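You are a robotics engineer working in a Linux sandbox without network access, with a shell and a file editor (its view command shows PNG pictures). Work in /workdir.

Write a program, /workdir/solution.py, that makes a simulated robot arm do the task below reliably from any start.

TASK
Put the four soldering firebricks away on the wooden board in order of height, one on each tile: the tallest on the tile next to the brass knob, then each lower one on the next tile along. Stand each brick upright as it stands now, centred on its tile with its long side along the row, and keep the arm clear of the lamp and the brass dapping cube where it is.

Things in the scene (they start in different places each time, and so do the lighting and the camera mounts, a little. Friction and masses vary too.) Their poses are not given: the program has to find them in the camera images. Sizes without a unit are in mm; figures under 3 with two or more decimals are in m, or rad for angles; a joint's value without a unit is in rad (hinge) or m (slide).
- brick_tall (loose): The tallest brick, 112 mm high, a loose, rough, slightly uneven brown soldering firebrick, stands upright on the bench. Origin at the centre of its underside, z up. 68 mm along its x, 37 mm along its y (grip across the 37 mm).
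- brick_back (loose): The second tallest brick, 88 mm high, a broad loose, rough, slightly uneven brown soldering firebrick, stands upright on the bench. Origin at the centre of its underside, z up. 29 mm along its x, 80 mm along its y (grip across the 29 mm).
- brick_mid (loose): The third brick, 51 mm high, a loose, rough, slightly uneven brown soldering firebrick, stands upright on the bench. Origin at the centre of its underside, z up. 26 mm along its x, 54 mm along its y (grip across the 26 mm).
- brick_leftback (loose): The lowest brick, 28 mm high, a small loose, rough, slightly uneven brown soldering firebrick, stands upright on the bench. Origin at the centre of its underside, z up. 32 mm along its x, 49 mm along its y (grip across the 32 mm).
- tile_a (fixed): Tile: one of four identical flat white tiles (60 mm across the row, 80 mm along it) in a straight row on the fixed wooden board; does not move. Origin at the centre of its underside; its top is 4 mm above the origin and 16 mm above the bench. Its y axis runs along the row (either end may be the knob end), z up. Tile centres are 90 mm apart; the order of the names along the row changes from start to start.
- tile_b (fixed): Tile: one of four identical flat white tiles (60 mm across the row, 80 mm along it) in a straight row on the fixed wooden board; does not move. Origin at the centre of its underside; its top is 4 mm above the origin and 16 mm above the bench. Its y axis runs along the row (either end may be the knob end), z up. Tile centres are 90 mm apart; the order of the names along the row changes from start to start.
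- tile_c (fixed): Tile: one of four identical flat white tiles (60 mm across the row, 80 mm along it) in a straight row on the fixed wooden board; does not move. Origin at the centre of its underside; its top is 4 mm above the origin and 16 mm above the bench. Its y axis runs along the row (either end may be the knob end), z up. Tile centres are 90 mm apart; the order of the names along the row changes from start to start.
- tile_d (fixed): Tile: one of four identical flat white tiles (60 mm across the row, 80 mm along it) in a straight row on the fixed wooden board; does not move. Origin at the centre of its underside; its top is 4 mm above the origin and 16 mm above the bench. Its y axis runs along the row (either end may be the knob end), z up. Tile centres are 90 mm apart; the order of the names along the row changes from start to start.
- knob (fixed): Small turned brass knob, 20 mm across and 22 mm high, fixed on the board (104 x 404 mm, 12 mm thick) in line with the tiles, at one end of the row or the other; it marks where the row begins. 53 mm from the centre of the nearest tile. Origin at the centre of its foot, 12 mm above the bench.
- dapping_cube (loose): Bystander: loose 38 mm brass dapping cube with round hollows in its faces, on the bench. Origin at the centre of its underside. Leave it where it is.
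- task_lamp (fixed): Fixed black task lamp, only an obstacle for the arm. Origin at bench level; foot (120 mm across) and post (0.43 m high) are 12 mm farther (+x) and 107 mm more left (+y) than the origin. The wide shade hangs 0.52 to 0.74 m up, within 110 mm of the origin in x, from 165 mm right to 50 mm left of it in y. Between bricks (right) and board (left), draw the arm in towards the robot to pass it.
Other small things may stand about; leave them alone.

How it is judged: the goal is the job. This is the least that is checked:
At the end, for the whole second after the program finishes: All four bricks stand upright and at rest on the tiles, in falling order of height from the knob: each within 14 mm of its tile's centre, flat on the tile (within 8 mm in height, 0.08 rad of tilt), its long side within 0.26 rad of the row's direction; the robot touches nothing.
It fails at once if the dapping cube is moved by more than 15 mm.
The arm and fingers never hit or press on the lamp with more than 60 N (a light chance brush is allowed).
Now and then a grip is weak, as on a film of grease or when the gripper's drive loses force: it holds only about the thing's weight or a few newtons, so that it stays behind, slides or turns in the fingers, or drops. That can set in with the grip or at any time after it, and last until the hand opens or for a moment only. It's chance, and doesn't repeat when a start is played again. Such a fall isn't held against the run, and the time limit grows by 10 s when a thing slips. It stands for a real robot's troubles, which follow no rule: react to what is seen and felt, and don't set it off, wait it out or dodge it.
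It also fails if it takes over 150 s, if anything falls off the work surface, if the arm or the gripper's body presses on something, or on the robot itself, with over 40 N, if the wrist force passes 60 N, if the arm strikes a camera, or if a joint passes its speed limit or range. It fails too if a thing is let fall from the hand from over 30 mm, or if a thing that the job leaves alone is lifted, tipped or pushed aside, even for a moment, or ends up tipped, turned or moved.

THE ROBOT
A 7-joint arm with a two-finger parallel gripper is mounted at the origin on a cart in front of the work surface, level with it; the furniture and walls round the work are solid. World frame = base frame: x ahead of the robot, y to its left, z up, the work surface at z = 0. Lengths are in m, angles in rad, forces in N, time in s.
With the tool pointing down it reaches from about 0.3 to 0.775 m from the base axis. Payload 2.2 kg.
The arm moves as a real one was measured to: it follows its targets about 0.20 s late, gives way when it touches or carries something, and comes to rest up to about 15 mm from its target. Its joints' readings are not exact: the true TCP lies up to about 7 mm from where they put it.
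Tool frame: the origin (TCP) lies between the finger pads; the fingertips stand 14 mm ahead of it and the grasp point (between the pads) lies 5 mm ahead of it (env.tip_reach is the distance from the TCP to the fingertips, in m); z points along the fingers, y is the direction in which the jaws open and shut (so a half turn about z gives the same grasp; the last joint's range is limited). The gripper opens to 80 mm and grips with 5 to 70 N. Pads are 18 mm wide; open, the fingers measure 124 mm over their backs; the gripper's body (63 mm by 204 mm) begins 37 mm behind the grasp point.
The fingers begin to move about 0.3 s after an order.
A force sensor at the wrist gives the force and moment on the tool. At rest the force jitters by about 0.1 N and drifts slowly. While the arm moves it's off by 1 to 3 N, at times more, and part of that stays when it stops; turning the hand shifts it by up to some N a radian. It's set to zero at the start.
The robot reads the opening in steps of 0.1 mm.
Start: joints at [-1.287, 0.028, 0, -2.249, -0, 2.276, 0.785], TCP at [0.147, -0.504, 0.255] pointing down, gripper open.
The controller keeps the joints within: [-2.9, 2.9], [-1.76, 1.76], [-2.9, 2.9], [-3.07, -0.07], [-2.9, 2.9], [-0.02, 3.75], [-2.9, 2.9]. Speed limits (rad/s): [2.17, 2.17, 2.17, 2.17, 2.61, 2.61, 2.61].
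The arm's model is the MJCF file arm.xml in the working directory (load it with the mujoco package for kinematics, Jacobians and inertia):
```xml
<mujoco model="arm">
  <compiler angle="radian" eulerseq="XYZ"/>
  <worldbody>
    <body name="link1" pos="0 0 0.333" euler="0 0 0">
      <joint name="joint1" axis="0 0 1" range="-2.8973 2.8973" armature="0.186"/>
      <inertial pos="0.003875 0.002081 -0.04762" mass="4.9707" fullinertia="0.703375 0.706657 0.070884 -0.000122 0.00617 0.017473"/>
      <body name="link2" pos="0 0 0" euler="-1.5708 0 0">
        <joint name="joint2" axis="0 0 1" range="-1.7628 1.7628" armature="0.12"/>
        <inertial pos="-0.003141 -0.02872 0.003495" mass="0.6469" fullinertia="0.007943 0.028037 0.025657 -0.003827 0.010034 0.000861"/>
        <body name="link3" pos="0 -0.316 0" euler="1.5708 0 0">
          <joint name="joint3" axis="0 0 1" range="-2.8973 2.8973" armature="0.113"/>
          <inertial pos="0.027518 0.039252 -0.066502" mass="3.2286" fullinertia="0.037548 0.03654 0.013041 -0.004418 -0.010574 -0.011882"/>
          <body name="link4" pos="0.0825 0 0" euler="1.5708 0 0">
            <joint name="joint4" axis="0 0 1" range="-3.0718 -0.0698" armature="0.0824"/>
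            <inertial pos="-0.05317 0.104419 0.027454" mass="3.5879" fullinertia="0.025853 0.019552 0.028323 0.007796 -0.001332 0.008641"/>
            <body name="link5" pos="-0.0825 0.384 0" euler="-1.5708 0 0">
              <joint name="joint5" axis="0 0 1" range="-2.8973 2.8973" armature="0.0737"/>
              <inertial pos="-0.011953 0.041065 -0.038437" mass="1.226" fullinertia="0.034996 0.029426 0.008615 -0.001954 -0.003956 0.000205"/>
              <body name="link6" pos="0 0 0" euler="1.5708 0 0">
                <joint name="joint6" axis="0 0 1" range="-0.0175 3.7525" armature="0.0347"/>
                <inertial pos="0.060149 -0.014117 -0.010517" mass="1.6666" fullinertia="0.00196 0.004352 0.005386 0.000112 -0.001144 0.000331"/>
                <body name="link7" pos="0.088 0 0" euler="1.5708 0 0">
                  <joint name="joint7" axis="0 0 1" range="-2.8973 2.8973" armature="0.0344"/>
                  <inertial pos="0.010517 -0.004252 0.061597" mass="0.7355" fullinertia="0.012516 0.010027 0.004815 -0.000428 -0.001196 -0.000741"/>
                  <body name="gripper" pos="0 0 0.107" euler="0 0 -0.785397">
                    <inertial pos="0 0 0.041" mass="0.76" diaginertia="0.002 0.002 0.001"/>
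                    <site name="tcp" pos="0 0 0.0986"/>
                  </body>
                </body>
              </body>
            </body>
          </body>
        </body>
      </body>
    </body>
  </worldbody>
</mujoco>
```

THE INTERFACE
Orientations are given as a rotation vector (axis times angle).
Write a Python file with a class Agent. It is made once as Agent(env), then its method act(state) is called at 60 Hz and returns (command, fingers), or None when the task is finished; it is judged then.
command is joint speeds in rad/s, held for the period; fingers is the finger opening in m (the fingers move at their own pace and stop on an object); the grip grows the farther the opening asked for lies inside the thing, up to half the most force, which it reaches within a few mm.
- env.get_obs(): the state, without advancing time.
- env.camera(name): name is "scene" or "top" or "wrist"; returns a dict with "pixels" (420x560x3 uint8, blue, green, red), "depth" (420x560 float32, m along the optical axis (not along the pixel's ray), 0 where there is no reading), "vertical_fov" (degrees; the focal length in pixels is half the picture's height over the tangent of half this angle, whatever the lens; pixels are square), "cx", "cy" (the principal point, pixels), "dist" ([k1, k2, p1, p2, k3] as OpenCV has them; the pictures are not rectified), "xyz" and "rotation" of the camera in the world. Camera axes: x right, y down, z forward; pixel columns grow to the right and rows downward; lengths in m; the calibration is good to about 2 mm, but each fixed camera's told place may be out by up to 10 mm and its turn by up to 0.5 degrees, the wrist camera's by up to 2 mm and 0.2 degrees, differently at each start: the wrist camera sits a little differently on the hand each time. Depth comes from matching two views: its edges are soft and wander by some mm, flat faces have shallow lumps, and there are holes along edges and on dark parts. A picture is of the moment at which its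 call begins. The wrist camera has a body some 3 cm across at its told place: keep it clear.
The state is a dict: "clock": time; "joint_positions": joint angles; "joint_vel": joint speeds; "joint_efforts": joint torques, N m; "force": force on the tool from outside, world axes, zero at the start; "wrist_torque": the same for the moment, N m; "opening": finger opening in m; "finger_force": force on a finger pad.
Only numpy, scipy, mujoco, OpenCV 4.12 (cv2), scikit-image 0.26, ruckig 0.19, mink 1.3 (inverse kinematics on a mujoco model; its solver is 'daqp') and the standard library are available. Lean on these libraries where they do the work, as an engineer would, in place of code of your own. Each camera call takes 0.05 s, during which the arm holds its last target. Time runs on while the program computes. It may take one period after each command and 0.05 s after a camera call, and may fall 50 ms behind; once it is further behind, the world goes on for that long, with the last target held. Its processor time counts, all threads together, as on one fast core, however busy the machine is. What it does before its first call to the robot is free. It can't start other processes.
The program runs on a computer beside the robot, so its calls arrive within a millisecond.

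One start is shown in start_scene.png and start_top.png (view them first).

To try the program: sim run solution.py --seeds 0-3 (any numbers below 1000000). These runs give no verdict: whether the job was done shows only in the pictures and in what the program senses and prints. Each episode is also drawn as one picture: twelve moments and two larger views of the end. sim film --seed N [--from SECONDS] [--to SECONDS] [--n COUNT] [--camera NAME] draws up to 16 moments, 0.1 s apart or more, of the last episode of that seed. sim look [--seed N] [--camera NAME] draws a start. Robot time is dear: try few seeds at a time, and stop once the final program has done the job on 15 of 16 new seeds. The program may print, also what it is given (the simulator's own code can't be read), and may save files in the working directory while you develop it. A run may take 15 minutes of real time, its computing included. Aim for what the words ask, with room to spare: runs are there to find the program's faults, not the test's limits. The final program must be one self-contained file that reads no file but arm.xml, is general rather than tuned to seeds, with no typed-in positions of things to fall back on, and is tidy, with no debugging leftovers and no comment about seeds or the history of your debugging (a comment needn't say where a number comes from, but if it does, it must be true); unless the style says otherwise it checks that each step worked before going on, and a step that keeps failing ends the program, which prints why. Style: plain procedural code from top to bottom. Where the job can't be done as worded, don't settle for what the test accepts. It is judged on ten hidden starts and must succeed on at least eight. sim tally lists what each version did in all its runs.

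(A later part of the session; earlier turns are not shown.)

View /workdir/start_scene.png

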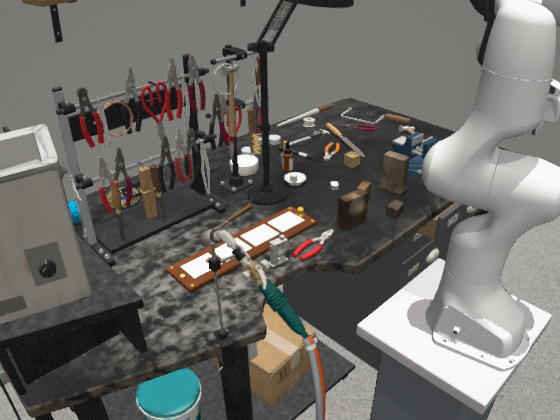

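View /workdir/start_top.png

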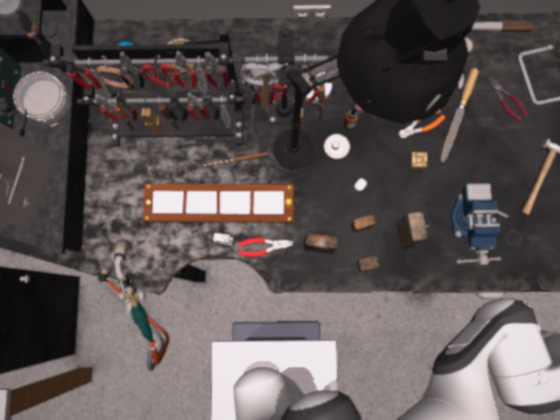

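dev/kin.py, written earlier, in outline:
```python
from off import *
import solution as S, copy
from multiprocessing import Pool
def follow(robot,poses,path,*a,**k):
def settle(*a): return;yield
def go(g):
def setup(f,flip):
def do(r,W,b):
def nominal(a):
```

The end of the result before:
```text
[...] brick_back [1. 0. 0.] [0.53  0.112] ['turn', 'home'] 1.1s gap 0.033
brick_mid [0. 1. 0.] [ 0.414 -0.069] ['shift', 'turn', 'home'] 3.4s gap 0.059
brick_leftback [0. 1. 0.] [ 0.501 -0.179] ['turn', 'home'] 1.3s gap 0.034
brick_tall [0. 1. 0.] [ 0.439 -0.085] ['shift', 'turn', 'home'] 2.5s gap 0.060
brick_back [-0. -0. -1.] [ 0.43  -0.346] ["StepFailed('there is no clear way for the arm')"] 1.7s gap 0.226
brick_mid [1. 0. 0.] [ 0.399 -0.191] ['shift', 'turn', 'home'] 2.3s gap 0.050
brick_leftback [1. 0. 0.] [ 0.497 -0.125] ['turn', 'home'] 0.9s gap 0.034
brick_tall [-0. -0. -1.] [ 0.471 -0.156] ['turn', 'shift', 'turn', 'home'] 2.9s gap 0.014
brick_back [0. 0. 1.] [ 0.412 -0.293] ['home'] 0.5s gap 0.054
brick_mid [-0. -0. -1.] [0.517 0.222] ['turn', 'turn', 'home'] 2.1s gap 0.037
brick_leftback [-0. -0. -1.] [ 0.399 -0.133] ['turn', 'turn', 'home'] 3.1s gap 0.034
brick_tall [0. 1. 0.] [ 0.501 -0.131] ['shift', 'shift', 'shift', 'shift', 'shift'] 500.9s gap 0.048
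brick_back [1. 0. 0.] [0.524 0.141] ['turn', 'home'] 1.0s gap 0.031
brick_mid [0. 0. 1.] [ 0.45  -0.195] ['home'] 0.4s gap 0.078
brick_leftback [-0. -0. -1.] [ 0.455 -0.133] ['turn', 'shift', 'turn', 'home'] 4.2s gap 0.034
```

```bash
cd /workdir; cat > dev/dbg.py <<'E'
from kin import *
import kin
cw=S.clear_way;n=[0]
def clear_way(robot,world,start,joints,goal,opening,brick,held):
    o=cw(robot,world,start,joints,goal,opening,brick,held)
    if o is None:
        poses=rounded(routes(robot,world,start,goal,opening,brick,held)[0]);q=joints;g=[]
        for i,p in enumerate(poses[1:]):
            q2=solve_joints(robot,p,q)
            if q2 is None: break
            q=q2;g.append(arm_gap(robot,world,q))
        print(' fail',bool(brick),start.round(2),goal.round(2),i,len(poses),'q0',joints.round(2),'q',q.round(2),round(min(g,default=9),3));n[0]+=1
        if n[0]>3: raise RuntimeError
    return o
S.clear_way=clear_way
for s in (27,30,44,26,29,37): n[0]=0;print(fallen(s))
E
cd dev; python dbg.py
```

```text
 fail True [ 0.49 -0.16  0.05 -1.31 -0.79  0.   -0.5 ] [ 0.53 -0.13  0.07 -2.36  0.79  0.    0.  ] 3 31 q0 [ 0.56  0.94 -0.5  -1.98  2.15  3.61  0.14] q [ 0.41  0.88 -0.45 -1.83  2.53  3.67 -0.3 ] 0.017
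 fail True [ 0.49 -0.16  0.05 -1.31 -0.79  0.   -0.5 ] [ 0.53 -0.13  0.07 -1.57  0.79  0.    0.  ] 6 28 q0 [ 0.56  0.94 -0.5  -1.98  2.15  3.61  0.14] q [ 0.25  0.8  -0.39 -1.77  2.82  3.67 -0.74] 0.023
 fail True [ 0.49 -0.16  0.05 -1.31 -0.79  0.   -0.5 ] [ 0.54 -0.13  0.07 -0.79  0.79  0.    0.  ] 8 69 q0 [ 0.56  0.94 -0.5  -1.98  2.15  3.61  0.14] q [ 0.54  0.78 -0.5  -2.03  2.17  3.68  0.01] 0.064
brick_leftback [-0. -0. -1.] [ 0.491 -0.18 ] ['AttributeError("\'NoneType\' object has no attribute \'round\'")'] 1.7s gap 1.000
 fail True [ 0.53 -0.1   0.05  1.57  0.61  0.    0.  ] [ 0.53 -0.13  0.07  1.57 -0.96  0.    0.  ] 78 80 q0 [-0.08  0.53 -0.   -2.17 -1.08  2.43  0.07] q [-0.53  0.22  0.   -1.81  0.79  1.46 -1.47] -0.042
 fail True [ 0.53 -0.1   0.05  1.57  0.61  0.    0.  ] [ 0.52 -0.13  0.07  0.79 -0.96  0.    0.  ] 83 85 q0 [-0.08  0.53 -0.   -2.17 -1.08  2.43  0.07] q [-0.45 -0.07 -0.   -2.36  1.25  2.19 -1.29] -0.038
 fail True [ 0.53 -0.1   0.05  1.57  0.61  0.    0.  ] [ 0.53 -0.13  0.07  2.36 -0.96  0.    0.  ] 78 80 q0 [-0.08  0.53 -0.   -2.17 -1.08  2.43  0.07] q [-0.41  0.68  0.   -0.83  0.52  0.64 -1.71] -0.053
 fail True [ 0.53 -0.1   0.05  1.57  0.61  0.   -0.5 ] [ 0.53 -0.13  0.07  1.57 -0.96  0.    0.  ] 79 81 q0 [ 0.42  0.59 -0.5  -2.21 -0.74  2.63 -0.12] q [-0.53  0.23 -0.   -1.82  0.79  1.47 -1.48] -0.042
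brick_mid [0. 1. 0.] [0.506 0.238] ['shift', 'RuntimeError()'] 9.8s gap 0.042
 fail True [ 0.56 -0.15  0.05  2.36 -0.61  0.    0.5 ] [ 0.53 -0.13  0.12 -1.57  0.96  0.    0.  ] 121 123 q0 [-0.76  0.9   0.5  -1.58 -0.13  1.84 -1.82] q [-0.52  0.25  0.   -1.85  0.79  1.51  1.64] -0.054
 fail True [ 0.56 -0.15  0.05  2.36 -0.61  0.    0.5 ] [ 0.53 -0.12  0.12  1.57  0.96  0.    0.  ] 75 77 q0 [-0.76  0.9   0.5  -1.58 -0.13  1.84 -1.82] q [ 0.08 -0.09  0.   -2.   -0.97  1.7  -0.46] -0.055
 fail True [ 0.56 -0.15  0.05  2.36 -0.61  0.    0.5 ] [ 0.53 -0.13  0.12 -0.79  0.96  0.    0.  ] 105 107 q0 [-0.76  0.9   0.5  -1.58 -0.13  1.84 -1.82] q [-0.41  0.67 -0.   -0.82  0.53  0.63  1.45] -0.055
 fail True [ 0.56 -0.15  0.05  2.36 -0.79  0.    0.  ] [ 0.53 -0.13  0.12 -1.57  0.79  0.    0.  ] 123 125 q0 [-0.37  0.94  0.   -1.37  0.29  1.58 -2.05] q [-0.47  0.2   0.   -1.92  0.69  1.67  1.65] -0.054
brick_tall [0. 1. 0.] [ 0.501 -0.131] ['shift', 'RuntimeError()'] 6.7s gap 0.048
 fail True [ 0.5  -0.2   0.06  0.05 -0.5   0.    0.  ] [ 0.52 -0.14  0.06  0.79 -0.5   0.    0.  ] 16 22 q0 [-0.63  0.57  0.   -2.32 -1.11  3.48  1.26] q [-0.59  0.74 -0.   -1.89 -2.1   3.67  1.87] 0.107
 fail True [ 0.5  -0.2   0.06  0.05 -0.5   0.    0.  ] [ 0.52 -0.14  0.06  0.79 -0.5   0.    0.  ] 16 22 q0 [-0.63  0.57  0.   -2.32 -1.11  3.48  1.26] q [-0.59  0.74 -0.   -1.89 -2.1   3.67  1.87] 0.107
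 fail True [ 0.5  -0.2   0.06  0.05 -0.5   0.    0.  ] [ 0.52 -0.14  0.06 -0.79 -0.5   0.    0.  ] 12 23 q0 [-0.28  0.48  0.   -2.23  1.84  2.98 -1.35] q [-0.22  0.56 -0.   -2.03  2.57  3.21 -1.72] 0.11
brick_mid [1. 0. 0.] [ 0.502 -0.196] ["StepFailed('there is no clear way for the arm')"] 4.1s gap 0.086
 fail True [ 0.49 -0.13  0.09  0.   -0.61  0.    0.5 ] [ 0.54 -0.15  0.1  -0.79  0.96  0.    0.  ] 4 31 q0 [-0.84  0.48  0.5  -2.64 -0.06  3.63  0.4 ] q [-0.66  0.34  0.45 -2.59  0.33  3.35  0.26] 0.139
 fail True [ 0.49 -0.13  0.09  0.   -0.61  0.    0.5 ] [ 0.52 -0.15  0.1  -1.57  0.96  0.    0.  ] 4 36 q0 [-0.84  0.48  0.5  -2.64 -0.06  3.63  0.4 ] q [-0.62  0.35  0.45 -2.58  0.5   3.39  0.2 ] 0.138
 fail True [ 0.49 -0.13  0.09  0.   -0.61  0.    0.5 ] [ 0.52 -0.1   0.1   1.57  0.96  0.    0.  ] 4 36 q0 [-0.84  0.48  0.5  -2.64 -0.06  3.63  0.4 ] q [-0.92  0.39  0.45 -2.53 -0.85  3.29  0.96] 0.139
 fail True [ 0.49 -0.13  0.09  3.14  0.61  0.    0.5 ] [ 0.54 -0.15  0.1   2.36 -0.96  0.    0.  ] 3 31 q0 [-0.84  0.48  0.5  -2.64 -0.06  3.63 -2.74] q [-0.73  0.37  0.46 -2.62  0.12  3.43 -2.76] 0.139
brick_back [1. 0. 0.] [ 0.502 -0.094] ['shift', 'RuntimeError()'] 8.0s gap 0.126
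 fail True [ 0.42 -0.32  0.1  -1.27 -0.61  0.    0.  ] [ 0.47 -0.35  0.09  0.    0.96  0.    0.  ] 6 33 q0 [-0.31  0.54 -0.   -2.26  1.49  3.63  0.17] q [-0.52  0.55  0.   -1.85  2.75  3.61 -1.49] 0.148
 fail True [ 0.42 -0.32  0.1  -1.27 -0.61  0.    0.  ] [ 0.46 -0.32  0.09  0.79  0.96  0.    0.  ] 6 39 q0 [-0.31  0.54 -0.   -2.26  1.49  3.63  0.17] q [-0.51  0.52  0.   -1.92  2.69  3.53 -1.51] 0.148
 fail True [ 0.42 -0.32  0.1  -1.27 -0.61  0.    0.  ] [ 0.44 -0.31  0.09  1.57  0.96  0.    0.  ] 7 47 q0 [-0.31  0.54 -0.   -2.26  1.49  3.63  0.17] q [-0.55  0.5   0.   -1.93  2.81  3.5  -1.76] 0.147
 fail True [ 0.42 -0.32  0.1  -1.27 -0.79  0.   -0.5 ] [ 0.47 -0.35  0.09  0.    0.79  0.    0.  ] 5 34 q0 [ 0.19  0.66 -0.5  -2.44  0.98  3.62  0.89] q [ 0.04  0.47 -0.43 -2.44  0.95  3.4   0.6 ] 0.119
brick_back [-0. -0. -1.] [ 0.43  -0.346] ['RuntimeError()'] 2.4s gap 1.000
```

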